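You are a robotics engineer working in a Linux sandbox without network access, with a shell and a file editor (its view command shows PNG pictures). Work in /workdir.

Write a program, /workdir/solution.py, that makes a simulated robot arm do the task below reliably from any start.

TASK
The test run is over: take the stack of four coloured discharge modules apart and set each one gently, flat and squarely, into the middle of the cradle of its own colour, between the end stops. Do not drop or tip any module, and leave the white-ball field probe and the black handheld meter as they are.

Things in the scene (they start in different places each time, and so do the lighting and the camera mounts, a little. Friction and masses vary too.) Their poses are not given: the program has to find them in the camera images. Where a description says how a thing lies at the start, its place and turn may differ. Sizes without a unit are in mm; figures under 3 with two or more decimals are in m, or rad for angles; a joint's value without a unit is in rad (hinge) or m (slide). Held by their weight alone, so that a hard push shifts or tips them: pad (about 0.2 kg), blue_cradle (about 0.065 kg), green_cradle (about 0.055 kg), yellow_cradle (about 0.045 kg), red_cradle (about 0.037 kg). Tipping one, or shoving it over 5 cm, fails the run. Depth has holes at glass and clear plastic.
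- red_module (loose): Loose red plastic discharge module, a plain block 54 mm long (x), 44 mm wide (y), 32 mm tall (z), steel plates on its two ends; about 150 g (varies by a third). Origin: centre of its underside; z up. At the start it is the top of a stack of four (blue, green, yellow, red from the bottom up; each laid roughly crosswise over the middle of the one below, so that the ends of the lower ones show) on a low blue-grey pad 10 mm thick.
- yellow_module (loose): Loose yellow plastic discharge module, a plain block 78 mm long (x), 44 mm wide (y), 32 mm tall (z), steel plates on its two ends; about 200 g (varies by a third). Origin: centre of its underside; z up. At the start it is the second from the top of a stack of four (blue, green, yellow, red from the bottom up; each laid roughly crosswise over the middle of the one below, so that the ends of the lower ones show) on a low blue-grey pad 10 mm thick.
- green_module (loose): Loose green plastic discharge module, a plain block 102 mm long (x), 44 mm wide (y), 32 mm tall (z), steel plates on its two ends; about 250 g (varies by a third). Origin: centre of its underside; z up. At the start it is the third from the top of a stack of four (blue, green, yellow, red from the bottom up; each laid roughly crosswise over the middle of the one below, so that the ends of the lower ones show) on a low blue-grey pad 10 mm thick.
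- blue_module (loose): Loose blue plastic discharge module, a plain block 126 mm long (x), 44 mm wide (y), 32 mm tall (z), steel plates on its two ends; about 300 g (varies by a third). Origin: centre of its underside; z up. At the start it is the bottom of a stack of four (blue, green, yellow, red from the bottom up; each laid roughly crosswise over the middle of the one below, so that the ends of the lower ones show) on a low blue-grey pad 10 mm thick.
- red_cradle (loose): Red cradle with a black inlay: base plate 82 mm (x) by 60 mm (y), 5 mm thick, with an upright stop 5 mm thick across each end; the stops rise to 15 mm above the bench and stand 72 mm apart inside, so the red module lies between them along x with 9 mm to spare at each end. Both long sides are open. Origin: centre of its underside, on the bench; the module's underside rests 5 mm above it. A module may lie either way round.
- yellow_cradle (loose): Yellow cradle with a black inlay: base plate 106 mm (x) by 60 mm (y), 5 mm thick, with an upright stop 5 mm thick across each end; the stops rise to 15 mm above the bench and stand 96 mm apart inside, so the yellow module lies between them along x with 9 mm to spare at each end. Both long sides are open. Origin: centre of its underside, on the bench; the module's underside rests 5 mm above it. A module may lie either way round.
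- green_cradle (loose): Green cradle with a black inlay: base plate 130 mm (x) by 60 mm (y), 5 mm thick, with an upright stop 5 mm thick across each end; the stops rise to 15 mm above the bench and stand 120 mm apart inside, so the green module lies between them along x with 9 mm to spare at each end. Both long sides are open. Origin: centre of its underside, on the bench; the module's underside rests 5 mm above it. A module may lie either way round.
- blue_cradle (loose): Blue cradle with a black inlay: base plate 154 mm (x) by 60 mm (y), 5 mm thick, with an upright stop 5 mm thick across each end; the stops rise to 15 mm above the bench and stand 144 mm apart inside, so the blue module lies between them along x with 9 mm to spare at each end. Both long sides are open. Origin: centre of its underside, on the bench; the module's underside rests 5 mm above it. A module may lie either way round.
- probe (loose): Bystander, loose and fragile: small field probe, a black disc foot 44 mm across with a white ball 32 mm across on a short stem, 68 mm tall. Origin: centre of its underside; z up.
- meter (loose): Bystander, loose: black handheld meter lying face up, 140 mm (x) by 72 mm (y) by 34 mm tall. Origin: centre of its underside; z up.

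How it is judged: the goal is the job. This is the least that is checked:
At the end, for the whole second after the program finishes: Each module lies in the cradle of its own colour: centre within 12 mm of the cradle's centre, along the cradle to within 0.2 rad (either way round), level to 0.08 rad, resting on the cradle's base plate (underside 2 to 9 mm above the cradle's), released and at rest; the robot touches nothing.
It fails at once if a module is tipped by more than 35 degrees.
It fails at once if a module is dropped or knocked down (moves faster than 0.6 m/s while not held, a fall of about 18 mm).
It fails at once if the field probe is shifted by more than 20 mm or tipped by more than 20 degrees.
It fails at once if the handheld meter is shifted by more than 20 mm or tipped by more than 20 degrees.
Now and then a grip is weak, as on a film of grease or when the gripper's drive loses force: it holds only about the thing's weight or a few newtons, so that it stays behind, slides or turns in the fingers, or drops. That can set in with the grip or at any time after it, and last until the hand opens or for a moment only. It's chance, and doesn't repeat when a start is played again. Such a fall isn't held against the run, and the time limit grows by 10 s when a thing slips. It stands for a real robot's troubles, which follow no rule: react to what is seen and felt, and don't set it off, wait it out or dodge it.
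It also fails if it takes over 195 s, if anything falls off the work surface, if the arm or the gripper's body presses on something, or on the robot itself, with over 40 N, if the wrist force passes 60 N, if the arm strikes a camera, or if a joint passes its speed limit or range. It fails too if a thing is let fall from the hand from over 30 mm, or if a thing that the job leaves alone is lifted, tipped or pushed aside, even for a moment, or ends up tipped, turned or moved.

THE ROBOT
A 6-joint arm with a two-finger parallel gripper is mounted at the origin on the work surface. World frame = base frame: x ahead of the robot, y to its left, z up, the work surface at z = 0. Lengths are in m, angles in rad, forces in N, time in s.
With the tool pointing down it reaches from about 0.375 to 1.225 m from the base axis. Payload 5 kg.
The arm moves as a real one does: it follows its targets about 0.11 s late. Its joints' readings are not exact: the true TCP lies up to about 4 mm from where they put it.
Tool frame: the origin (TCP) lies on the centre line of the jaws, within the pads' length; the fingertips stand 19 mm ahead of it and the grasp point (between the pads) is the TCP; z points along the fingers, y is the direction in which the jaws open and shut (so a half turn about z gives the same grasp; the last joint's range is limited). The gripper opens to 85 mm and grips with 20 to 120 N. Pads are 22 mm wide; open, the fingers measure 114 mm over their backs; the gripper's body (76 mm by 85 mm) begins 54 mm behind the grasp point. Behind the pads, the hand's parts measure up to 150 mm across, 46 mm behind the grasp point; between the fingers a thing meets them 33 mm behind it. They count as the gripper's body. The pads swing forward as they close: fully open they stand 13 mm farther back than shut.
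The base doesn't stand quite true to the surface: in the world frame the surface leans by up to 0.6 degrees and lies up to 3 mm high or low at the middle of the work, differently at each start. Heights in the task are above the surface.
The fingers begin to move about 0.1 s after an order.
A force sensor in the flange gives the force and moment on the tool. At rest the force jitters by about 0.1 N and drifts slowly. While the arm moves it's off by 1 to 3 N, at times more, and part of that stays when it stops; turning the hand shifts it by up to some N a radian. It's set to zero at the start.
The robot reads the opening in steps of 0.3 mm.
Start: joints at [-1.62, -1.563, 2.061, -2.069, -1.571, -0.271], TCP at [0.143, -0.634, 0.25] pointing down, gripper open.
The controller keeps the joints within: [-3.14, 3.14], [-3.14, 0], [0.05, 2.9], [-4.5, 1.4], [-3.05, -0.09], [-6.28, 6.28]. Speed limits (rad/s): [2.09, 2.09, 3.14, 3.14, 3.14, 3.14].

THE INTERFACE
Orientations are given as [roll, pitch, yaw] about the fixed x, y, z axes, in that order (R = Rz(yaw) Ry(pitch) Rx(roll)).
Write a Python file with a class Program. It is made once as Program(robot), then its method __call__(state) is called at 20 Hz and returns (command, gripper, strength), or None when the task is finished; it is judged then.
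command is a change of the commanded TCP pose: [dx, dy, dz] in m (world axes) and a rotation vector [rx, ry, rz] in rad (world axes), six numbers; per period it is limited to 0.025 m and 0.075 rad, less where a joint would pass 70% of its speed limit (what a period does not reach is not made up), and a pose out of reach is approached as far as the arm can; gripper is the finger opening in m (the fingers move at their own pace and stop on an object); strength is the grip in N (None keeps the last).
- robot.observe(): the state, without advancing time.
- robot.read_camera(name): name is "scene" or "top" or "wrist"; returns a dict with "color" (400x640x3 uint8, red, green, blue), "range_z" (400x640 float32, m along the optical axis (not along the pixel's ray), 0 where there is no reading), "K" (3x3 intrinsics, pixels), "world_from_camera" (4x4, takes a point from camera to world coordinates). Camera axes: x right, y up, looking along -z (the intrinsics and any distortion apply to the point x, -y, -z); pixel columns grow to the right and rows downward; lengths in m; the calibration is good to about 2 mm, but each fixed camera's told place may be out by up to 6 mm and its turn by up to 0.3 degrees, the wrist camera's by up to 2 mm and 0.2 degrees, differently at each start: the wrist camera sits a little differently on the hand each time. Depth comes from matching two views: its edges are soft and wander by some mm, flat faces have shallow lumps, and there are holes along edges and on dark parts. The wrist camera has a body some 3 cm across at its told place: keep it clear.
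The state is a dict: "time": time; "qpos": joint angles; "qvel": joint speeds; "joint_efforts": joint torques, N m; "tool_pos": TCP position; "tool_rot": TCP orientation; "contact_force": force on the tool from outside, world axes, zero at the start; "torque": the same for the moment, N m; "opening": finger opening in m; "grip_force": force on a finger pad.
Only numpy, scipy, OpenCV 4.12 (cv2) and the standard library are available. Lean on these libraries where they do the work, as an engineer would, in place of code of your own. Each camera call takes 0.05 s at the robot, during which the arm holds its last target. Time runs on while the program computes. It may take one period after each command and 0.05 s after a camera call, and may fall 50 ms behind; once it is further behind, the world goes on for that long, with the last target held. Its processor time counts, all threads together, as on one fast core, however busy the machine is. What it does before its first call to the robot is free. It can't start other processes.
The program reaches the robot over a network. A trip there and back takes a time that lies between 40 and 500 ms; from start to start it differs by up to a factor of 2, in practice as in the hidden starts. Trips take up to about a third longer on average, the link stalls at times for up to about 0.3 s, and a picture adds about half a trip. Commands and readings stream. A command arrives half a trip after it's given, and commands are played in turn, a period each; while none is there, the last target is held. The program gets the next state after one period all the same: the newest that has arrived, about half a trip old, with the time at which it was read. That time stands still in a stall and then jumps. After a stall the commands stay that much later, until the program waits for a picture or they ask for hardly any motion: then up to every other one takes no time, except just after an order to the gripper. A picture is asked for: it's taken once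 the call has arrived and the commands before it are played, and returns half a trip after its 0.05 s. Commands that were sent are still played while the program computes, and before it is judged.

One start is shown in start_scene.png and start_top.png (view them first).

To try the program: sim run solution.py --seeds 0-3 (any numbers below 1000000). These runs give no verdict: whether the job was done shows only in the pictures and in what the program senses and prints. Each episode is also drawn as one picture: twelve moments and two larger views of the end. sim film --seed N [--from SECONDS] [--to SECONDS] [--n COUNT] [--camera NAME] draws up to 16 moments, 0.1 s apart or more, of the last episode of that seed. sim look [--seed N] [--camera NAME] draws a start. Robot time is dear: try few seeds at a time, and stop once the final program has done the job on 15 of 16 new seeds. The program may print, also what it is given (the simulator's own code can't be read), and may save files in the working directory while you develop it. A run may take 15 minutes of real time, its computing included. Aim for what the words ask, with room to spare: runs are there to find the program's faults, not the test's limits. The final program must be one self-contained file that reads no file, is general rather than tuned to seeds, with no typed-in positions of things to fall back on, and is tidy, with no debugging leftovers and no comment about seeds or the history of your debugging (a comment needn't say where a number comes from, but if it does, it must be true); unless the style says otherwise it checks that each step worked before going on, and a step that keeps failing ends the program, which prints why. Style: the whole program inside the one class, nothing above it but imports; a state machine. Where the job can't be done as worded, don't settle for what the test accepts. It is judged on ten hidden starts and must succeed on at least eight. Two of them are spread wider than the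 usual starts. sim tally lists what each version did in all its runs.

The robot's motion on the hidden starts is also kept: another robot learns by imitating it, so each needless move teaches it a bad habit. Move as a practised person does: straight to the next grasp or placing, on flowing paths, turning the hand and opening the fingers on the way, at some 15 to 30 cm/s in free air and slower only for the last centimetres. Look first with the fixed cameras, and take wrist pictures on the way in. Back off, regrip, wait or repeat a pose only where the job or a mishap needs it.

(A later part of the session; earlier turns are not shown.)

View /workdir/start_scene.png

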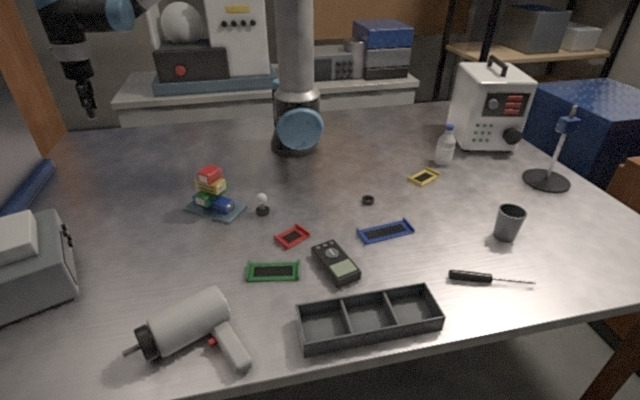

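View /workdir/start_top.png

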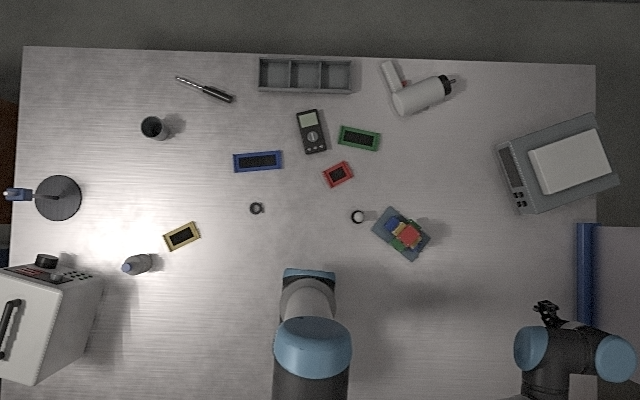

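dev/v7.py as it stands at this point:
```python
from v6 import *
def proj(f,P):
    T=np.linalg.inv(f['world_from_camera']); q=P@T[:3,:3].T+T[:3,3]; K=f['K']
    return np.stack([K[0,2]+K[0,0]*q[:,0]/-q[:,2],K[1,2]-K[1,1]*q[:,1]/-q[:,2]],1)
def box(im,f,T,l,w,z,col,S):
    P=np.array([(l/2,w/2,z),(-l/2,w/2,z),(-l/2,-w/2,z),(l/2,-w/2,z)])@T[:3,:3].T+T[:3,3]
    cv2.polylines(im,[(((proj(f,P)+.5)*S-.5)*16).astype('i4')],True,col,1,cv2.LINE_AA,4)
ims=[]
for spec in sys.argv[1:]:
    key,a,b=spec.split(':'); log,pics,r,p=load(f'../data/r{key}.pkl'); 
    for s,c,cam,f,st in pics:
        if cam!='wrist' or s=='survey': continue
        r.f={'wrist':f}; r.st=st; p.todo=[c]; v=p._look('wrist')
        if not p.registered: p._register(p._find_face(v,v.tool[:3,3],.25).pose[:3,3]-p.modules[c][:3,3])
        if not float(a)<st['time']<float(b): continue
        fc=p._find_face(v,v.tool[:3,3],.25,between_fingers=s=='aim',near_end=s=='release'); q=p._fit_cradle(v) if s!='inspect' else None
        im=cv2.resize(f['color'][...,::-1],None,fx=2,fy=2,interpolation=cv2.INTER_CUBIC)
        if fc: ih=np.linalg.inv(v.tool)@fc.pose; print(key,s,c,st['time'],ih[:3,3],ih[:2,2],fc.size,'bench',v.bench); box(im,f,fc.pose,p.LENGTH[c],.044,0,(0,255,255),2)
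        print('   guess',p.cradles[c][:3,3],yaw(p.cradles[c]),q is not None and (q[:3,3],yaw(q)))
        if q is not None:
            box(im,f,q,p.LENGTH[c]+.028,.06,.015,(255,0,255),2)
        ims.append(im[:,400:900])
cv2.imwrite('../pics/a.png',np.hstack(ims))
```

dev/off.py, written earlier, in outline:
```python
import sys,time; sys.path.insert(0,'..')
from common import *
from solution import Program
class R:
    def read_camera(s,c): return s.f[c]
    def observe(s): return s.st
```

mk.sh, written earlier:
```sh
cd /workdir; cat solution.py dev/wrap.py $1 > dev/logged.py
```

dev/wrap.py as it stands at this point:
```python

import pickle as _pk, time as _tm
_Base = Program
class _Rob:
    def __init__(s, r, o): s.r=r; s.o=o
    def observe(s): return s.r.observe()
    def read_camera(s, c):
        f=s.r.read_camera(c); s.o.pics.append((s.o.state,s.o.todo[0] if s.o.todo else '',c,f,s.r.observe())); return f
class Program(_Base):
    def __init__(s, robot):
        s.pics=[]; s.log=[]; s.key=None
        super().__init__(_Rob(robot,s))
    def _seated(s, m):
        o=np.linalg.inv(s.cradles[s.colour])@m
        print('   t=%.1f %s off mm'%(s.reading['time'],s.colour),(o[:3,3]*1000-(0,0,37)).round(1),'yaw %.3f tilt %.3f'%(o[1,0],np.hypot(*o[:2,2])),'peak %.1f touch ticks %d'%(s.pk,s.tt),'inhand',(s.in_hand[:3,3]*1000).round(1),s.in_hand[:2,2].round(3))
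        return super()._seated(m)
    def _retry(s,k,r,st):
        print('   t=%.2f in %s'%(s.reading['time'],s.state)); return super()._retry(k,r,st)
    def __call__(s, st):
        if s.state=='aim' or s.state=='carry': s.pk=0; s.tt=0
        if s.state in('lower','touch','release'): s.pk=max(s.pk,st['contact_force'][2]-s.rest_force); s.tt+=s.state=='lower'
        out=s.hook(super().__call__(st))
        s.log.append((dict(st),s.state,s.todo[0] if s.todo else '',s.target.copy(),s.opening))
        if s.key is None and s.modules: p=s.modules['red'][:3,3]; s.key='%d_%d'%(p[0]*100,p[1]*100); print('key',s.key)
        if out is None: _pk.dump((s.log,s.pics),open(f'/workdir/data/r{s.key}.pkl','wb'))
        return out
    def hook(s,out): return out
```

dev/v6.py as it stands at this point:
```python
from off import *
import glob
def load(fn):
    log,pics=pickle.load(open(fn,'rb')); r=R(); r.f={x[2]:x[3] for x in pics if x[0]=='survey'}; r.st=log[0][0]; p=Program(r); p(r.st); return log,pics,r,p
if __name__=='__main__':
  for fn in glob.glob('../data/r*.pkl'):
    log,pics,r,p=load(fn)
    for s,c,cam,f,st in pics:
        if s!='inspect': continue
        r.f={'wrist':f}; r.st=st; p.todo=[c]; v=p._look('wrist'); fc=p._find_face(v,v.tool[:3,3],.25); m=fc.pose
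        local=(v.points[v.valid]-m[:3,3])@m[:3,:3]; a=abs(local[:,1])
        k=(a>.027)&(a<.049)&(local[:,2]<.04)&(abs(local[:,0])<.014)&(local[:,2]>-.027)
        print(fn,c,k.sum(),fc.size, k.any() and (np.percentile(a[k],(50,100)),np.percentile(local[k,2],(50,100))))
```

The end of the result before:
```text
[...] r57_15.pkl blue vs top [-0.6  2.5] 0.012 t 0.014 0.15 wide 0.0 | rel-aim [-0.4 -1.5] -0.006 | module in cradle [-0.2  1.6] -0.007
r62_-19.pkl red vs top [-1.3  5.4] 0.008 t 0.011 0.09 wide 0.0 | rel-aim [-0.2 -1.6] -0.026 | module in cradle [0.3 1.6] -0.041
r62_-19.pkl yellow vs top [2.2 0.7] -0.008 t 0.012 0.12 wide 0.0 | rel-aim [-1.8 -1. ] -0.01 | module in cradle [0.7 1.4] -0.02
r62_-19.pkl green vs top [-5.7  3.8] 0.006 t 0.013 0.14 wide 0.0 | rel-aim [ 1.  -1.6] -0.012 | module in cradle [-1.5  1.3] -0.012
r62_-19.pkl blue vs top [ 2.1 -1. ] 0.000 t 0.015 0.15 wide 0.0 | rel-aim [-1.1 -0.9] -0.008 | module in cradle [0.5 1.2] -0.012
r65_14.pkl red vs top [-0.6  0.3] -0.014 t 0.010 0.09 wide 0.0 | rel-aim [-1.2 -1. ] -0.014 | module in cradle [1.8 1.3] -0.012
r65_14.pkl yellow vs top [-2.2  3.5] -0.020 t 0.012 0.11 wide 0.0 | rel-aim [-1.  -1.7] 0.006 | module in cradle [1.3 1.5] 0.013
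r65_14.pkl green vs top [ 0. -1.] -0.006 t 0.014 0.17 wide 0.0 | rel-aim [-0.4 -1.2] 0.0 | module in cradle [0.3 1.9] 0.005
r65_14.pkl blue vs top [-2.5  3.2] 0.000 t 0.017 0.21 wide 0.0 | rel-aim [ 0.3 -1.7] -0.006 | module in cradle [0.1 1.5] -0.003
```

```bash
cd /workdir/dev; python3 v7.py 44_4:31:32 50_-13:31:33 38_-30:24:25.5 31_28:30:32 | tail -8; cd ..; sh dev/mk.sh; sim run dev/logged.py --seeds 15-22 | grep -v "is in its\|drawn"
```

View /workdir/pics/a.png

```text
44_4 aim green 31.7667 [-0.0005 -0.0017 -0.0065] [0.0003 0.001 ] [0.0803 0.0434] bench [ 0.0042 -0.0163  0.9999  0.0025]
   guess [ 0.7121 -0.076  -0.0024] 1.95 (array([ 0.7121, -0.0767, -0.0017]), 1.95)
50_-13 aim blue 32.1583 [-0.0008 -0.0005 -0.0069] [ 0.0012 -0.0006] [0.0908 0.043 ] bench [ 0.0027 -0.0141  0.9999  0.0045]
   guess [ 0.6355 -0.3371 -0.0023] 1.693 (array([ 0.6339, -0.3341, -0.002 ]), 1.693)
31_28 aim green 30.425 [-0.0015  0.     -0.0067] [ 0.0001 -0.0045] [0.0805 0.0429] bench [ 0.0011 -0.0154  0.9999  0.0004]
   guess [ 0.3674 -0.3127 -0.0042] 1.181 (array([ 0.3742, -0.3093, -0.0047]), 1.181)
seed 15: ran (37.33 s, 0.19 s of it while the program computed)
  peaks (forces smoothed over 0.04 s; joint_speed as a share of its limit): {'wrist_N': 7.28, 'joint_speed': 0.58}
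  printed:
    key 44_4
       t=11.2 red off mm [ 0.1  0.1 -0.1] yaw -0.004 tilt 0.001 peak 9.0 touch ticks 54 inhand [ 0.9 -1.9 -6.6] [-0.003 -0.001]
       t=19.2 yellow off mm [-0.   0.4 -0.2] yaw -0.001 tilt 0.003 peak 9.5 touch ticks 41 inhand [-0.6 -1.8 -6.5] [ 0.001 -0.001]
       t=26.5 green off mm [-0.   0.2  0. ] yaw -0.003 tilt 0.002 peak 5.8 touch ticks 34 inhand [-0.5 -1.8 -6.5] [-0.     0.002]
       t=35.1 blue off mm [ 0.2  0.1 -0.3] yaw 0.006 tilt 0.001 peak 7.2 touch ticks 41 inhand [-1.1 -1.8 -6.4] [0.    0.001]
seed 16: ran (38.81 s, 0.17 s of it while the program computed)
  peaks (forces smoothed over 0.04 s; joint_speed as a share of its limit): {'wrist_N': 8.24, 'joint_speed': 0.54}
  printed:
    key 50_-11
       t=11.0 red off mm [-0.4 -0.2 -0.5] yaw -0.004 tilt 0.002 peak 10.4 touch ticks 60 inhand [ 0.7 -0.5 -4.3] [ 0.012 -0.001]
       t=19.0 yellow off mm [-0.1  0.3 -0.6] yaw 0.022 tilt 0.001 peak 6.1 touch ticks 44 inhand [-1.3 -0.2 -6.6] [0.    0.002]
       t=27.2 green off mm [ 0.3  0.4 -0.4] yaw -0.002 tilt 0.001 peak 8.1 touch ticks 36 inhand [-1.8 -0.1 -6.6] [0.001 0.001]
       t=36.6 blue off mm [ 0.  -0.  -0.4] yaw -0.000 tilt 0.001 peak 11.0 touch ticks 41 inhand [-1.4 -0.3 -6.7] [ 0.001 -0.001]
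seed 17: ran (37.34 s, 0.24 s of it while the program computed)
  peaks (forces smoothed over 0.04 s; joint_speed as a share of its limit): {'wrist_N': 9.82, 'joint_speed': 0.53}
  printed:
    key 50_-13
       t=9.5 red off mm [ 0.2 -0.1  0.9] yaw 0.001 tilt 0.001 peak 6.0 touch ticks 35 inhand [ 0.8 -0.7 -7.2] [ 0.002 -0.001]
       t=17.9 yellow off mm [-0.1 -0.1  0.6] yaw -0.008 tilt 0.002 peak 11.9 touch ticks 46 inhand [-0.5 -0.8 -7. ] [-0.001  0.   ]
       t=26.8 green off mm [-0.1 -0.3  0.7] yaw 0.008 tilt 0.001 peak 8.7 touch ticks 35 inhand [-0.1 -0.8 -7.1] [ 0.    -0.001]
       t=35.1 blue off mm [-0.  -0.3  0.9] yaw -0.000 tilt 0.002 peak 6.3 touch ticks 34 inhand [-0.7 -0.7 -7. ] [-0.001  0.002]
seed 18: ran (39.5 s, 0.17 s of it while the program computed)
  peaks (forces smoothed over 0.04 s; joint_speed as a share of its limit): {'wrist_N': 8.21, 'joint_speed': 0.43}
  printed:
    key 61_-27
       t=10.4 red off mm [-0.  -0.2 -0.2] yaw 0.013 tilt 0.004 peak 9.4 touch ticks 51 inhand [ 0.7  0.  -6.7] [-0.001  0.002]
       t=19.9 yellow off mm [-0.   0.3 -0.3] yaw 0.002 tilt 0.002 peak 7.7 touch ticks 41 inhand [-0.9  0.3 -6.7] [-0.001  0.001]
       t=29.0 green off mm [ 0.2  0.2 -0. ] yaw -0.009 tilt 0.001 peak 10.4 touch ticks 34 inhand [-0.5  0.3 -6.8] [ 0.002 -0.001]
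       t=37.3 blue off mm [0.3 0.1 0.1] yaw -0.001 tilt 0.001 peak 6.5 touch ticks 34 inhand [-1.1  0.3 -6.7] [0.    0.002]
seed 19: ran (43.43 s, 0.28 s of it while the program computed)
  peaks (forces smoothed over 0.04 s; joint_speed as a share of its limit): {'wrist_N': 11.59, 'joint_speed': 0.36}
  printed:
    key 41_-32
       t=9.8 red off mm [ 0.1 -0.3 -0.4] yaw 0.004 tilt 0.003 peak 8.9 touch ticks 54 inhand [ 0.8 -1.5 -6.4] [0.    0.001]
       t=13.95 in carry
    yellow: the module slipped out of the fingers; trying again
       t=21.7 yellow off mm [-0.  -0.3 -0.5] yaw 0.003 tilt 0.001 peak 9.0 touch ticks 38 inhand [-0.3 -1.4 -6.2] [-0.002 -0.003]
       t=30.9 green off mm [-0.  -0.  -0.5] yaw 0.001 tilt 0.002 peak 10.3 touch ticks 37 inhand [-0.9 -1.4 -6.4] [-0.001 -0.003]
       t=41.2 blue off mm [-0.   0.1 -0.5] yaw -0.001 tilt 0.001 peak 14.6 touch ticks 39 inhand [-1.1 -1.3 -6.3] [0.002 0.   ]
seed 20: ran (36.98 s, 0.19 s of it while the program computed)
  peaks (forces smoothed over 0.04 s; joint_speed as a share of its limit): {'wrist_N': 7.48, 'joint_speed': 0.58}
  printed:
    key 42_-1
       t=9.6 red off mm [-0.1  0.2  0.5] yaw -0.019 tilt 0.001 peak 6.7 touch ticks 40 inhand [ 0.   0.1 -6.8] [ 0.002 -0.001]
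       t=17.8 yellow off mm [-0.  -0.2  0.4] yaw 0.003 tilt 0.004 peak 5.5 touch ticks 40 inhand [ 0.1 -0.3 -6.8] [0.001 0.001]
       t=26.2 green off mm [ 0.1  0.3 -0.1] yaw -0.007 tilt 0.001 peak 10.2 touch ticks 46 inhand [-0.5  0.3 -6.8] [-0.001 -0.003]
       t=34.7 blue off mm [ 0.  -0.2  0.1] yaw -0.000 tilt 0.002 peak 4.2 touch ticks 35 inhand [-1.7 -0.4 -6.8] [ 0.001 -0.   ]
seed 21: ran (39.18 s, 0.16 s of it while the program computed)
  peaks (forces smoothed over 0.04 s; joint_speed as a share of its limit): {'wrist_N': 7.0, 'joint_speed': 0.47}
  printed:
    key 55_26
       t=12.0 red off mm [-0.2  0.4  0.1] yaw 0.007 tilt 0.002 peak 5.0 touch ticks 48 inhand [ 0.7  0.1 -6.5] [ 0.001 -0.003]
       t=20.6 yellow off mm [ 0.3 -0.  -0.1] yaw -0.000 tilt 0.003 peak 8.0 touch ticks 42 inhand [-1.3 -0.3 -6.7] [0.002 0.001]
       t=28.2 green off mm [-0.  -0.  -0.1] yaw -0.000 tilt 0.001 peak 5.9 touch ticks 37 inhand [-0.2 -0.2 -6.8] [ 0.004 -0.   ]
       t=36.9 blue off mm [0.  0.2 0.1] yaw 0.001 tilt 0.001 peak 9.5 touch ticks 40 inhand [-1.4  0.1 -6.7] [-0.  0.]
seed 22: stopped at 32.93 s: the force at the wrist passed 60 N (32.93 s, 0.17 s of it while the program computed)
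  peaks (forces smoothed over 0.04 s; joint_speed as a share of its limit): {'wrist_N': 60.81, 'joint_speed': 0.36}
  printed:
    key 52_-6
       t=10.2 red off mm [0.4 0.2 0.3] yaw 0.001 tilt 0.001 peak 8.4 touch ticks 44 inhand [ 0.4  0.2 -6.8] [-0.001 -0.002]
       t=17.7 yellow off mm [-0.   0.   0.1] yaw 0.024 tilt 0.001 peak 8.7 touch ticks 40 inhand [-0.6  0.  -6.8] [0. 0.]
       t=25.7 green off mm [ 0.  -0.2 -0.2] yaw 0.002 tilt 0.002 peak 9.5 touch ticks 42 inhand [-0.5 -0.2 -6.8] [0.001 0.002]
8 run
```

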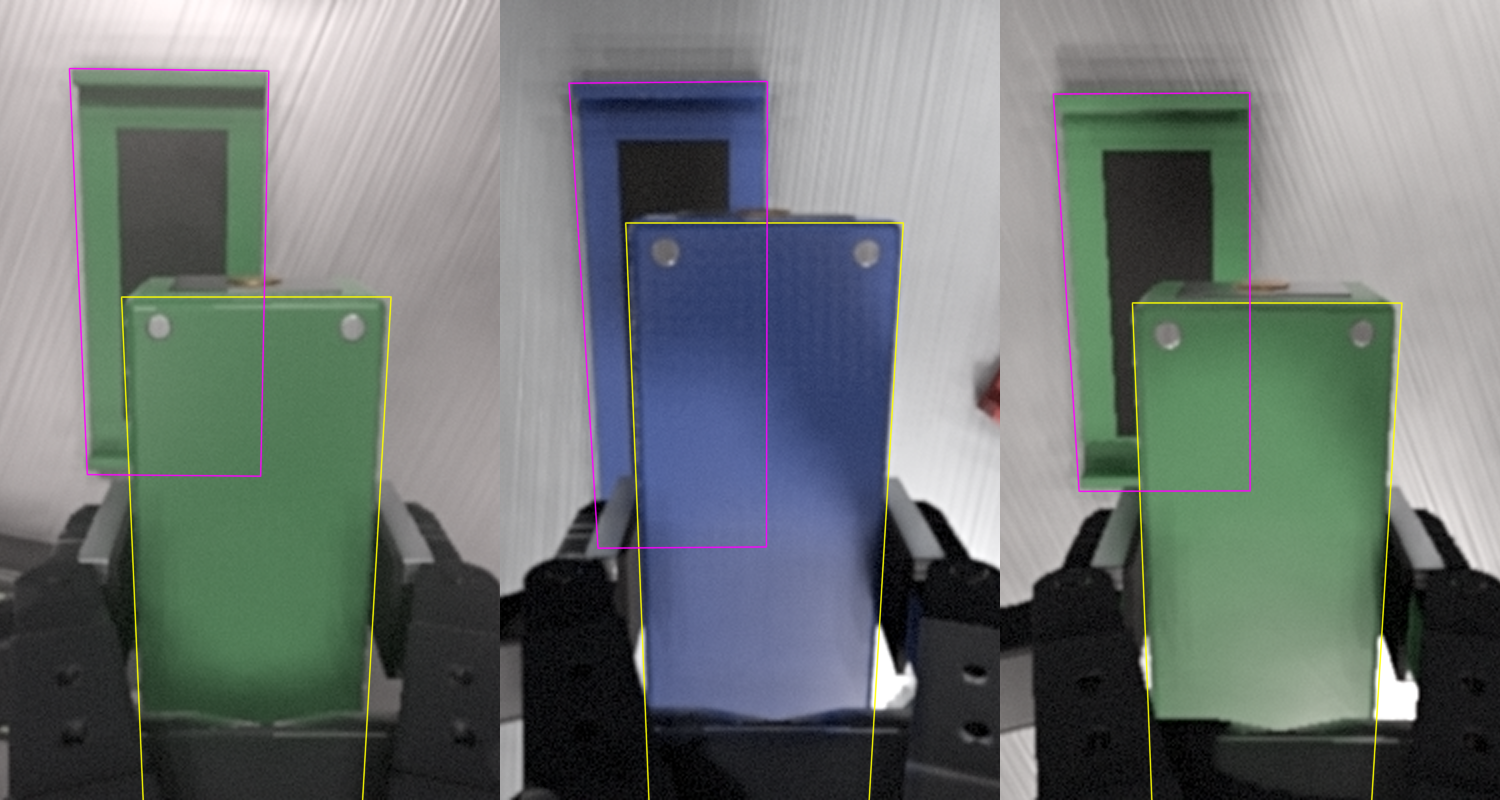

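```bash
cd /workdir; sim film --seed 22 --from 29 --to 33 --n 16 --camera wrist; ls -t pics | head -12
```

```text
picture: /workdir/pics/part_0_22.png
part_0_22.png
film_30_22.png
film_30_21.png
film_30_20.png
film_30_19.png
film_30_18.png
film_30_17.png
film_30_16.png
film_30_15.png
a.png
film_22_17.png
film_22_16.png
```

View /workdir/pics/part_0_22.png

View /workdir/pics/film_30_22.png

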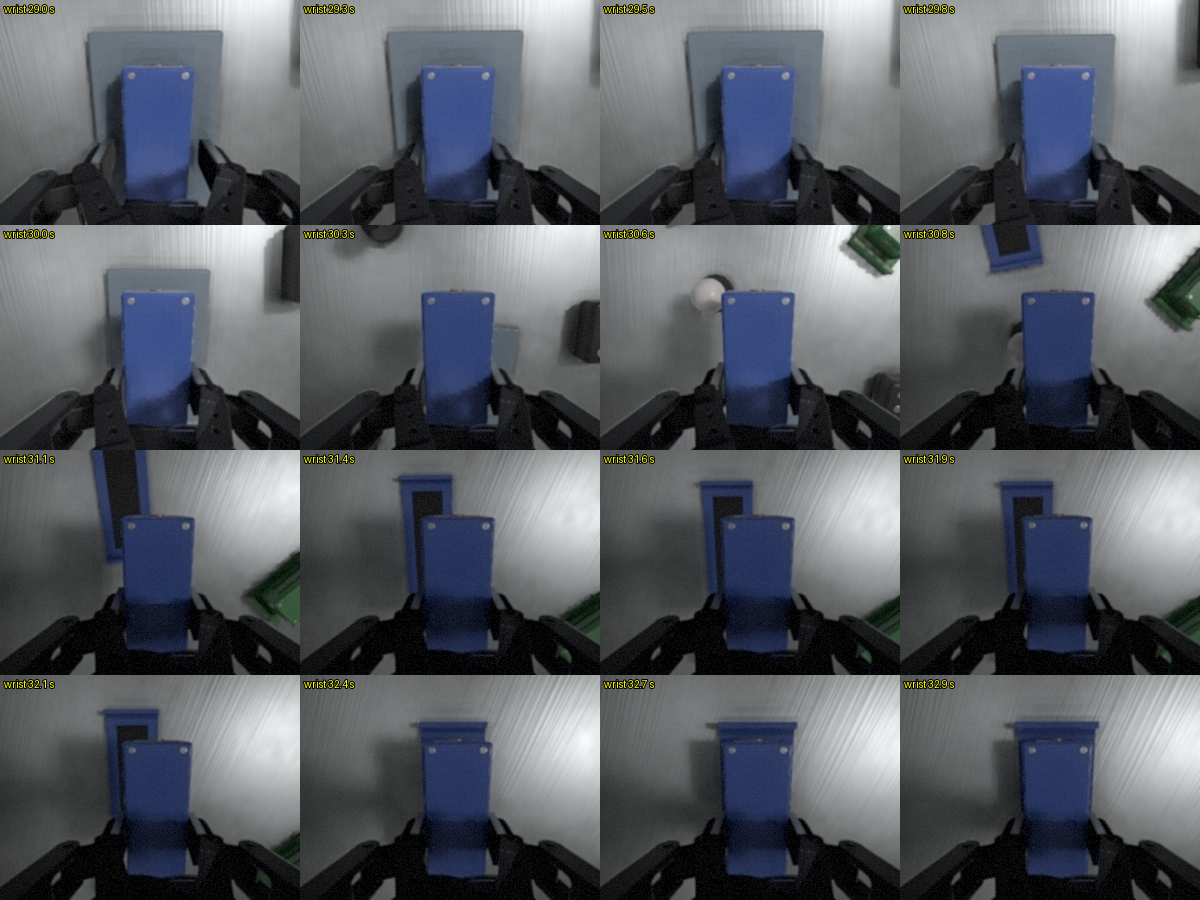

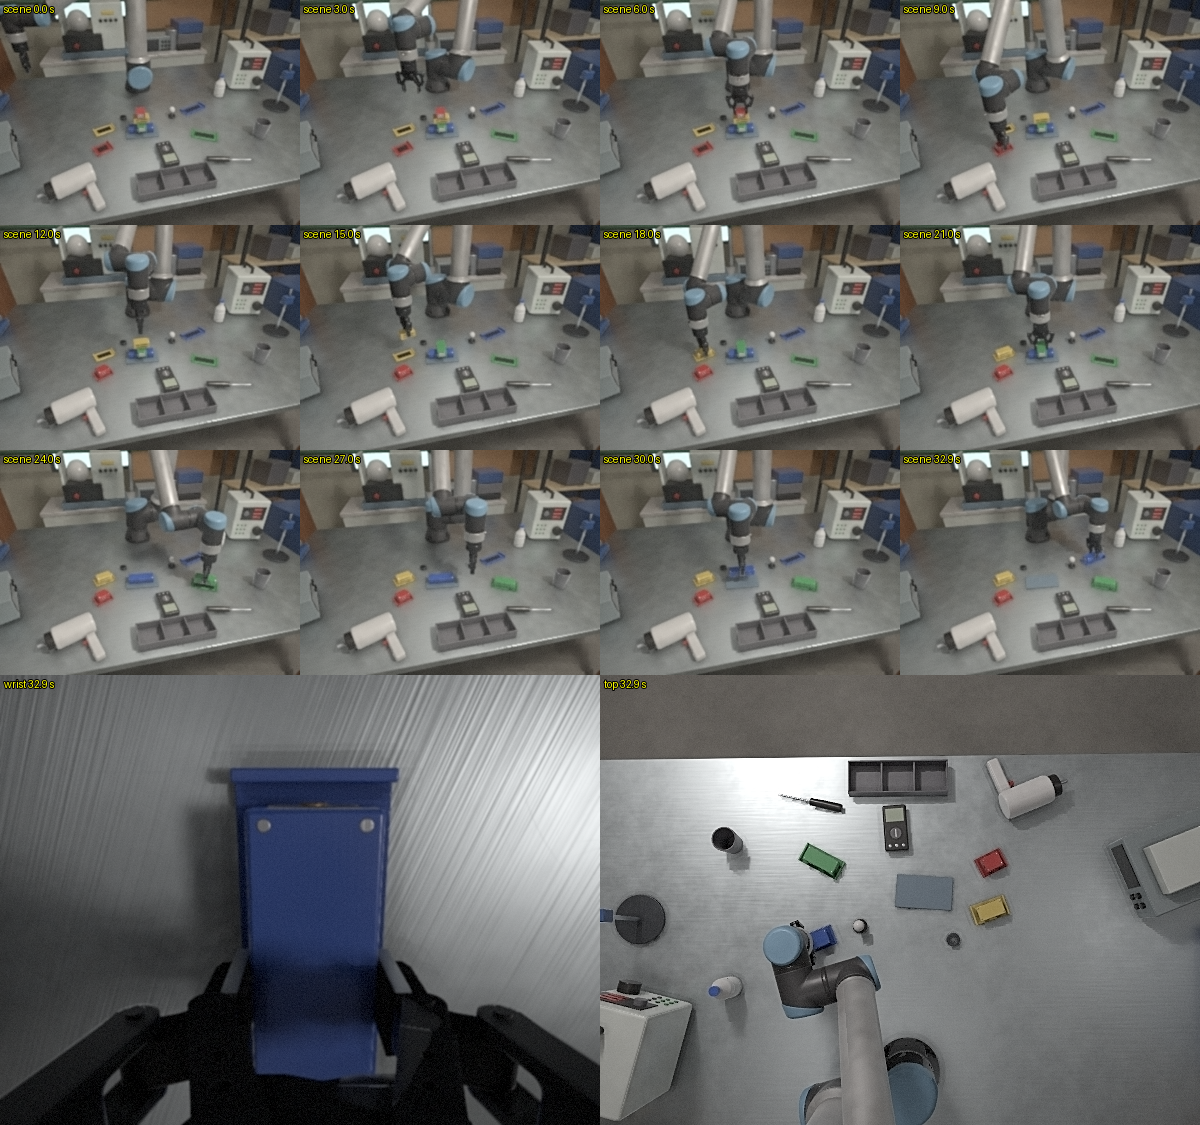

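```bash
cd /workdir; python3 - <<'E'
s=open('dev/wrap.py').read()
s=s.replace("""        return out
    def hook""","""        if s.key:
            with open(f'/workdir/data/l{s.key}.pkl','ab' if len(s.log)>1 else 'wb') as fh: _pk.dump((s.log[-1],s.pics[s.saved:]),fh); s.saved=len(s.pics)
        return out
    saved=0
    def hook""").replace("        if out is None: _pk.dump((s.log,s.pics),open(f'/workdir/data/r{s.key}.pkl','wb'))\n","")
open('dev/wrap.py','w').write(s)
open('dev/conv.py','w').write('''import pickle,glob,os
for fn in glob.glob('/workdir/data/l*.pkl'):
    log=[];pics=[]
    with open(fn,'rb') as fh:
        while True:
            try: a,b=pickle.load(fh)
            except Exception: break
            log.append(a); pics+=b
    pickle.dump((log,pics),open(fn.replace('/l','/r'),'wb')); os.remove(fn)
''')
E
sh dev/mk.sh; sim run dev/logged.py --seeds 22-25 | grep -v "is in its\|drawn"; python3 dev/conv.py
cd dev; cat > gf.py <<'E'
from off import *
import glob,itertools
for fn in sorted(glob.glob('../data/r*.pkl')):
    log,pics=pickle.load(open(fn,'rb'))
    for held,g in itertools.groupby(log,lambda e:e[1] in('carry','lower','touch')):
        g=list(g)
        if not held: continue
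        z0=g[0][0]['tool_pos'][2]
        k=[i for i,e in enumerate(g) if e[0]['tool_pos'][2]>z0+.003]
        if not k: continue
        g=[e for e in g[k[0]:] if e[0]['tool_pos'][2]>.036]
        f=np.array([e[0]['grip_force'] for e in g]); o=np.array([e[0]['opening'] for e in g])
        flag=np.ptp(f)>.5
        print(fn[8:],g[0][2],'%.1f-%.1f'%(g[0][0]['time'],g[-1][0]['time']),'gf %.1f..%.1f'%(f.min(),f.max()),'op %.4f..%.4f'%(o.min(),o.max()),f.round(1).tolist() if flag and o.min()>.04 else '')
E
python3 gf.py
```

```text
seed 22: ran (40.03 s, 0.32 s of it while the program computed)
  peaks (forces smoothed over 0.04 s; joint_speed as a share of its limit): {'wrist_N': 8.64, 'joint_speed': 0.35}
  printed:
    key 52_-6
       t=10.3 red off mm [0.  0.2 0.3] yaw 0.002 tilt 0.003 peak 4.7 touch ticks 45 inhand [ 0.6  0.1 -6.7] [ 0.003 -0.001]
       t=17.8 yellow off mm [0.1 0.1 0.1] yaw 0.009 tilt 0.000 peak 9.5 touch ticks 40 inhand [-0.5  0.1 -6.8] [-0.     0.001]
       t=25.8 green off mm [-0.  -0.1 -0.2] yaw -0.003 tilt 0.001 peak 6.7 touch ticks 40 inhand [-0.5 -0.2 -6.8] [ 0.002 -0.002]
       t=30.02 in carry
    blue: the module slipped out of the fingers; trying again
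       t=37.8 blue off mm [-0.  -0.1 -0.3] yaw -0.002 tilt 0.000 peak 12.4 touch ticks 40 inhand [-1.9 -0.1 -2.8] [-0.002 -0.002]
seed 23: ran (39.49 s, 0.23 s of it while the program computed)
  peaks (forces smoothed over 0.04 s; joint_speed as a share of its limit): {'wrist_N': 9.05, 'joint_speed': 0.48}
  printed:
    key 53_19
       t=11.0 red off mm [-0.1  0.3 -0. ] yaw 0.027 tilt 0.003 peak 8.7 touch ticks 47 inhand [ 0.9  0.2 -6.5] [-0.001 -0.   ]
       t=20.1 yellow off mm [ 0.3 -0.1  0.1] yaw -0.002 tilt 0.001 peak 9.3 touch ticks 40 inhand [-0.9 -0.2 -6.7] [ 0.001 -0.001]
       t=29.2 green off mm [-0.   0.2  0.1] yaw 0.000 tilt 0.001 peak 10.9 touch ticks 38 inhand [-0.1 -0.  -1.9] [-0.001 -0.004]
       t=37.1 blue off mm [ 0.3 -0.1  0.1] yaw 0.001 tilt 0.002 peak 12.4 touch ticks 37 inhand [-1.4 -0.2 -6.6] [-0.     0.001]
seed 24: ran (43.59 s, 0.38 s of it while the program computed)
  peaks (forces smoothed over 0.04 s; joint_speed as a share of its limit): {'wrist_N': 7.55, 'joint_speed': 0.36}
  printed:
    key 61_-15
       t=11.4 red off mm [-0.  -0.1 -0.1] yaw 0.019 tilt 0.001 peak 7.9 touch ticks 51 inhand [ 0.7 -1.7 -7. ] [ 0.002 -0.002]
       t=20.9 yellow off mm [-0.1 -0.3 -0.4] yaw 0.011 tilt 0.002 peak 9.5 touch ticks 49 inhand [-1.6 -1.9 -6.9] [ 0.002 -0.001]
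       t=25.18 in carry
    green: the module slipped out of the fingers; trying again
       t=33.0 green off mm [-0.  -0.2 -0.3] yaw -0.002 tilt 0.000 peak 8.7 touch ticks 36 inhand [-2.4 -1.9 -6.9] [ 0.001 -0.   ]
       t=41.4 blue off mm [ 0.   0.2 -0.1] yaw -0.002 tilt 0.001 peak 4.1 touch ticks 34 inhand [-1.7 -1.6 -6.9] [0.002 0.   ]
seed 25: stopped at 8.25 s: the force at the wrist passed 60 N (8.25 s, 0.12 s of it while the program computed)
  peaks (forces smoothed over 0.04 s; joint_speed as a share of its limit): {'wrist_N': 60.03, 'joint_speed': 0.41}
  printed:
    key 52_-32
       t=8.12 in lower
    red: the module met something above its seat; trying again
4 run
r31_28.pkl red 6.9-11.2 gf 26.0..26.1 op 0.0435..0.0435 
r31_28.pkl yellow 18.1-21.7 gf 25.7..25.7 op 0.0435..0.0435 
r31_28.pkl green 27.8-31.9 gf 25.7..25.8 op 0.0435..0.0435 
r31_28.pkl blue 38.5-41.8 gf 25.9..25.9 op 0.0435..0.0435 
r36_27.pkl red 7.1-9.9 gf 26.6..26.6 op 0.0435..0.0435 
r36_27.pkl yellow 15.1-19.1 gf 25.8..25.8 op 0.0435..0.0435 
r36_27.pkl green 25.7-29.1 gf 25.7..25.7 op 0.0435..0.0435 
r36_27.pkl blue 35.5-38.2 gf 26.0..26.0 op 0.0435..0.0435 
r38_-30.pkl red 4.6-8.7 gf 19.1..23.2 op 0.0435..0.0438 [23.2, 20.0, 19.2, 19.1, 19.1, 19.1, 19.1, 19.1, 19.1, 19.1, 19.1, 19.1, 19.1, 19.1, 19.1, 19.1, 19.1, 19.1, 19.1, 19.1, 19.1, 19.1, 19.1, 19.1, 19.1, 19.1, 19.1, 19.1, 19.1, 19.1, 19.1, 19.1, 19.1, 19.1, 19.1, 19.1, 19.1, 19.1, 19.1, 19.1, 19.1, 19.1, 19.1, 19.1, 19.1, 19.1, 19.1, 19.1, 19.1, 19.1, 19.1, 19.1, 19.1, 19.1, 19.1, 19.1, 19.1, 19.1, 19.1, 19.1, 19.1, 19.1, 19.1, 19.1, 19.1, 19.1, 19.1, 19.1, 19.1, 19.1, 19.1, 19.1, 19.1, 19.1, 19.1, 19.1]
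r38_-30.pkl yellow 18.4-18.6 gf 0.0..6.8 op 0.0291..0.0438 
r38_-30.pkl yellow 22.3-25.2 gf 26.7..26.8 op 0.0435..0.0435 
r38_-30.pkl green 30.6-34.7 gf 25.7..25.7 op 0.0435..0.0435 
r38_-30.pkl blue 40.8-44.2 gf 26.2..26.3 op 0.0435..0.0435 
r41_-32.pkl red 4.8-7.7 gf 20.9..20.9 op 0.0435..0.0435 
r41_-32.pkl yellow 13.7-13.9 gf 0.0..11.0 op 0.0310..0.0438 
r41_-32.pkl yellow 17.5-20.5 gf 21.4..21.5 op 0.0435..0.0435 
r41_-32.pkl green 25.7-29.8 gf 21.2..21.2 op 0.0435..0.0435 
r41_-32.pkl blue 35.7-40.0 gf 20.8..20.8 op 0.0435..0.0435 
r42_-1.pkl red 5.6-8.5 gf 20.6..20.7 op 0.0438..0.0438 
r42_-1.pkl yellow 13.6-16.6 gf 20.9..20.9 op 0.0435..0.0435 
r42_-1.pkl green 21.8-24.6 gf 21.1..21.1 op 0.0435..0.0435 
r42_-1.pkl blue 30.4-33.6 gf 20.7..20.8 op 0.0435..0.0435 
r44_4.pkl red 5.9-9.0 gf 20.7..20.8 op 0.0435..0.0435 
r44_4.pkl yellow 15.3-17.9 gf 21.0..21.0 op 0.0435..0.0435 
r44_4.pkl green 22.8-25.4 gf 21.2..21.3 op 0.0435..0.0435 
r44_4.pkl blue 30.4-33.7 gf 21.0..21.0 op 0.0435..0.0435 
r50_-11.pkl red 5.8-10.4 gf 20.6..22.8 op 0.0435..0.0435 [20.6, 20.6, 20.6, 20.6, 20.6, 20.6, 20.6, 20.6, 20.6, 20.6, 20.6, 20.6, 20.6, 20.6, 20.6, 20.6, 20.6, 20.6, 20.6, 20.6, 20.6, 20.6, 20.6, 20.6, 20.6, 20.6, 22.7, 22.7, 22.7, 22.7, 22.7, 22.7, 22.7, 22.7, 22.8, 22.8, 22.8, 22.8, 22.8, 22.8, 22.8, 22.8, 22.8, 22.8, 22.8, 22.8, 22.8, 22.8, 22.8, 22.8, 22.8, 22.8, 22.8, 22.8, 22.8, 22.8, 22.8, 22.8, 22.8, 22.8, 22.8, 22.8, 22.8, 22.8, 22.8, 22.8, 22.8, 22.8, 22.8, 22.8, 22.8, 22.8, 22.8, 22.8, 22.8, 22.8, 22.8, 22.8, 22.8, 22.8, 22.8, 22.8, 22.8, 22.8, 22.8]
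r50_-11.pkl yellow 14.7-17.8 gf 20.5..20.5 op 0.0438..0.0438 
r50_-11.pkl green 22.8-26.2 gf 21.2..21.2 op 0.0435..0.0435 
r50_-11.pkl blue 31.8-35.4 gf 20.7..20.8 op 0.0435..0.0435 
r50_-13.pkl red 5.5-8.4 gf 20.6..20.7 op 0.0438..0.0438 
r50_-13.pkl yellow 13.2-16.4 gf 21.2..21.2 op 0.0435..0.0435 
r50_-13.pkl green 22.1-25.9 gf 20.8..20.8 op 0.0435..0.0435 
r50_-13.pkl blue 31.5-34.0 gf 20.8..20.9 op 0.0435..0.0435 
r51_17.pkl red 6.1-8.7 gf 25.8..25.8 op 0.0435..0.0435 
r51_17.pkl yellow 13.5-17.3 gf 25.8..25.8 op 0.0435..0.0435 
r51_17.pkl green 23.1-26.9 gf 26.2..26.2 op 0.0435..0.0435 
r51_17.pkl blue 32.7-33.0 gf 0.0..23.0 op 0.0299..0.0435 
r51_17.pkl blue 36.1-38.7 gf 25.9..26.0 op 0.0435..0.0435 
r52_-3.pkl red 5.5-9.3 gf 26.7..26.9 op 0.0435..0.0435 
r52_-3.pkl yellow 13.9-14.2 gf 0.0..10.2 op 0.0280..0.0438 
r52_-3.pkl yellow 17.5-20.6 gf 26.6..26.7 op 0.0435..0.0435 
r52_-3.pkl green 25.9-26.1 gf 0.0..8.1 op 0.0267..0.0438 
r52_-3.pkl green 29.5-32.6 gf 26.9..26.9 op 0.0435..0.0435 
r52_-3.pkl blue 37.6-40.7 gf 27.0..27.1 op 0.0435..0.0435 
r52_-32.pkl red 4.9-8.1 gf 19.1..24.7 op 0.0435..0.0435 [21.1, 21.1, 21.1, 21.1, 21.1, 21.1, 21.1, 21.1, 21.1, 21.1, 21.1, 21.1, 21.1, 21.1, 21.1, 21.1, 21.1, 21.1, 21.1, 21.1, 21.1, 21.1, 21.1, 21.1, 21.1, 21.1, 21.1, 21.1, 21.1, 21.1, 21.1, 20.8, 19.1, 24.7, 24.7, 24.7, 24.7, 24.7, 24.7, 24.7, 24.7, 24.7, 24.7, 24.7, 24.7, 24.7, 24.7, 24.7, 24.7, 24.7, 24.7, 24.7, 24.7, 24.7, 24.7, 24.7, 24.7, 24.7]
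r52_-6.pkl red 6.2-8.6 gf 20.6..20.6 op 0.0438..0.0438 
r52_-6.pkl yellow 13.9-16.4 gf 21.0..21.1 op 0.0438..0.0438 
r52_-6.pkl green 21.6-24.4 gf 21.2..21.2 op 0.0435..0.0435 
r52_-6.pkl blue 29.9-29.9 gf 0.0..5.8 op 0.0351..0.0438 
r52_-6.pkl blue 33.4-36.5 gf 20.6..24.3 op 0.0435..0.0435 [21.6, 21.6, 21.6, 21.6, 21.6, 21.6, 21.6, 21.6, 21.6, 21.4, 20.6, 24.3, 24.3, 24.3, 24.3, 24.3, 24.3, 24.3, 24.3, 24.3, 24.3, 24.3, 24.3, 24.3, 24.3, 24.3, 24.3, 24.3, 24.3, 24.3, 24.3, 24.3, 24.3, 24.3, 24.3, 24.3, 24.3, 24.3, 24.3, 24.3, 24.3, 24.3, 24.3, 24.3, 24.3, 24.3, 24.3, 24.3, 24.3, 24.3, 24.3, 24.3, 24.3, 24.3, 24.3, 24.3]
r53_19.pkl red 6.4-9.5 gf 20.8..20.9 op 0.0438..0.0438 
r53_19.pkl yellow 14.9-19.5 gf 21.3..21.5 op 0.0435..0.0435 
r53_19.pkl green 25.1-28.6 gf 21.3..25.5 op 0.0435..0.0435 [21.3, 21.3, 21.4, 21.4, 21.4, 21.4, 21.4, 21.4, 21.3, 21.3, 21.3, 21.3, 21.3, 21.3, 21.3, 21.3, 21.3, 21.3, 21.3, 21.3, 21.3, 21.3, 21.3, 21.3, 21.3, 21.3, 21.3, 21.3, 25.3, 25.3, 25.3, 25.3, 25.3, 25.3, 25.3, 25.3, 25.3, 25.3, 25.3, 25.3, 25.3, 25.3, 25.3, 25.3, 25.3, 25.3, 25.3, 25.3, 25.3, 25.3, 25.3, 25.3, 25.3, 25.3, 25.3, 25.3, 25.3, 25.3, 25.3, 25.3, 25.3, 25.3, 25.3, 25.3, 25.5]
r53_19.pkl blue 33.2-36.2 gf 21.0..21.0 op 0.0435..0.0435 
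r54_5.pkl red 6.2-10.4 gf 25.8..25.9 op 0.0435..0.0435 
r54_5.pkl yellow 15.7-18.8 gf 26.6..26.6 op 0.0435..0.0435 
r54_5.pkl green 24.6-27.9 gf 26.7..26.7 op 0.0435..0.0435 
r54_5.pkl blue 34.4-37.9 gf 25.9..26.0 op 0.0435..0.0435 
r55_26.pkl red 7.0-10.4 gf 25.4..25.4 op 0.0435..0.0435 
r55_26.pkl yellow 16.6-19.2 gf 21.0..21.1 op 0.0435..0.0435 
r55_26.pkl green 24.2-27.1 gf 21.1..21.1 op 0.0435..0.0435 
r55_26.pkl blue 31.9-35.7 gf 21.6..21.7 op 0.0435..0.0435 
r57_15.pkl red 6.7-10.0 gf 26.3..26.3 op 0.0435..0.0435 
r57_15.pkl yellow 15.8-18.5 gf 26.7..26.7 op 0.0435..0.0435 
r57_15.pkl green 23.5-27.5 gf 26.9..26.9 op 0.0435..0.0435 
r57_15.pkl blue 34.1-36.7 gf 25.8..25.8 op 0.0435..0.0435 
r61_-15.pkl red 5.8-9.7 gf 20.6..20.7 op 0.0438..0.0438 
r61_-15.pkl yellow 16.5-19.1 gf 20.8..20.9 op 0.0438..0.0438 
r61_-15.pkl green 24.9-25.2 gf 0.0..20.6 op 0.0267..0.0435 
r61_-15.pkl green 28.6-31.8 gf 21.7..21.8 op 0.0435..0.0435 
r61_-15.pkl blue 37.3-40.4 gf 22.0..22.0 op 0.0435..0.0435 
r61_-27.pkl red 5.6-8.5 gf 20.7..20.7 op 0.0438..0.0438 
r61_-27.pkl yellow 14.3-18.8 gf 21.1..21.2 op 0.0435..0.0435 
r61_-27.pkl green 25.1-28.1 gf 21.7..21.7 op 0.0435..0.0435 
r61_-27.pkl blue 33.0-36.5 gf 21.8..21.9 op 0.0435..0.0435 
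r62_-19.pkl red 5.4-9.4 gf 26.4..26.5 op 0.0435..0.0435 
r62_-19.pkl yellow 14.9-17.5 gf 26.6..26.6 op 0.0435..0.0435 
r62_-19.pkl green 22.4-27.3 gf 26.3..26.4 op 0.0435..0.0435 
r62_-19.pkl blue 33.7-36.7 gf 25.9..26.0 op 0.0435..0.0435 
r65_14.pkl red 6.3-10.1 gf 14.7..34.0 op 0.0432..0.0438 [26.3, 26.3, 26.3, 26.4, 26.4, 26.4, 26.4, 22.6, 14.7, 34.0, 34.0, 34.0, 34.0, 34.0, 34.0, 34.0, 34.0, 34.0, 34.0, 34.0, 34.0, 34.0, 34.0, 34.0, 34.0, 34.0, 34.0, 34.0, 34.0, 34.0, 34.0, 34.0, 34.0, 34.0, 34.0, 34.0, 34.0, 34.0, 34.0, 34.0, 34.0, 34.0, 34.0, 34.0, 34.0, 34.0, 34.0, 34.0, 34.0, 34.0, 34.0, 34.0, 34.0, 34.0, 34.0, 34.0, 34.0, 34.0, 34.0, 34.0, 34.0, 34.0, 34.0, 34.0, 34.0, 34.0, 34.0, 34.0, 34.0, 34.0, 34.0]
r65_14.pkl yellow 15.8-18.6 gf 26.7..26.9 op 0.0435..0.0435 
r65_14.pkl green 23.5-26.7 gf 27.2..27.2 op 0.0435..0.0435 
r65_14.pkl blue 31.8-34.8 gf 27.2..27.2 op 0.0435..0.0435
```

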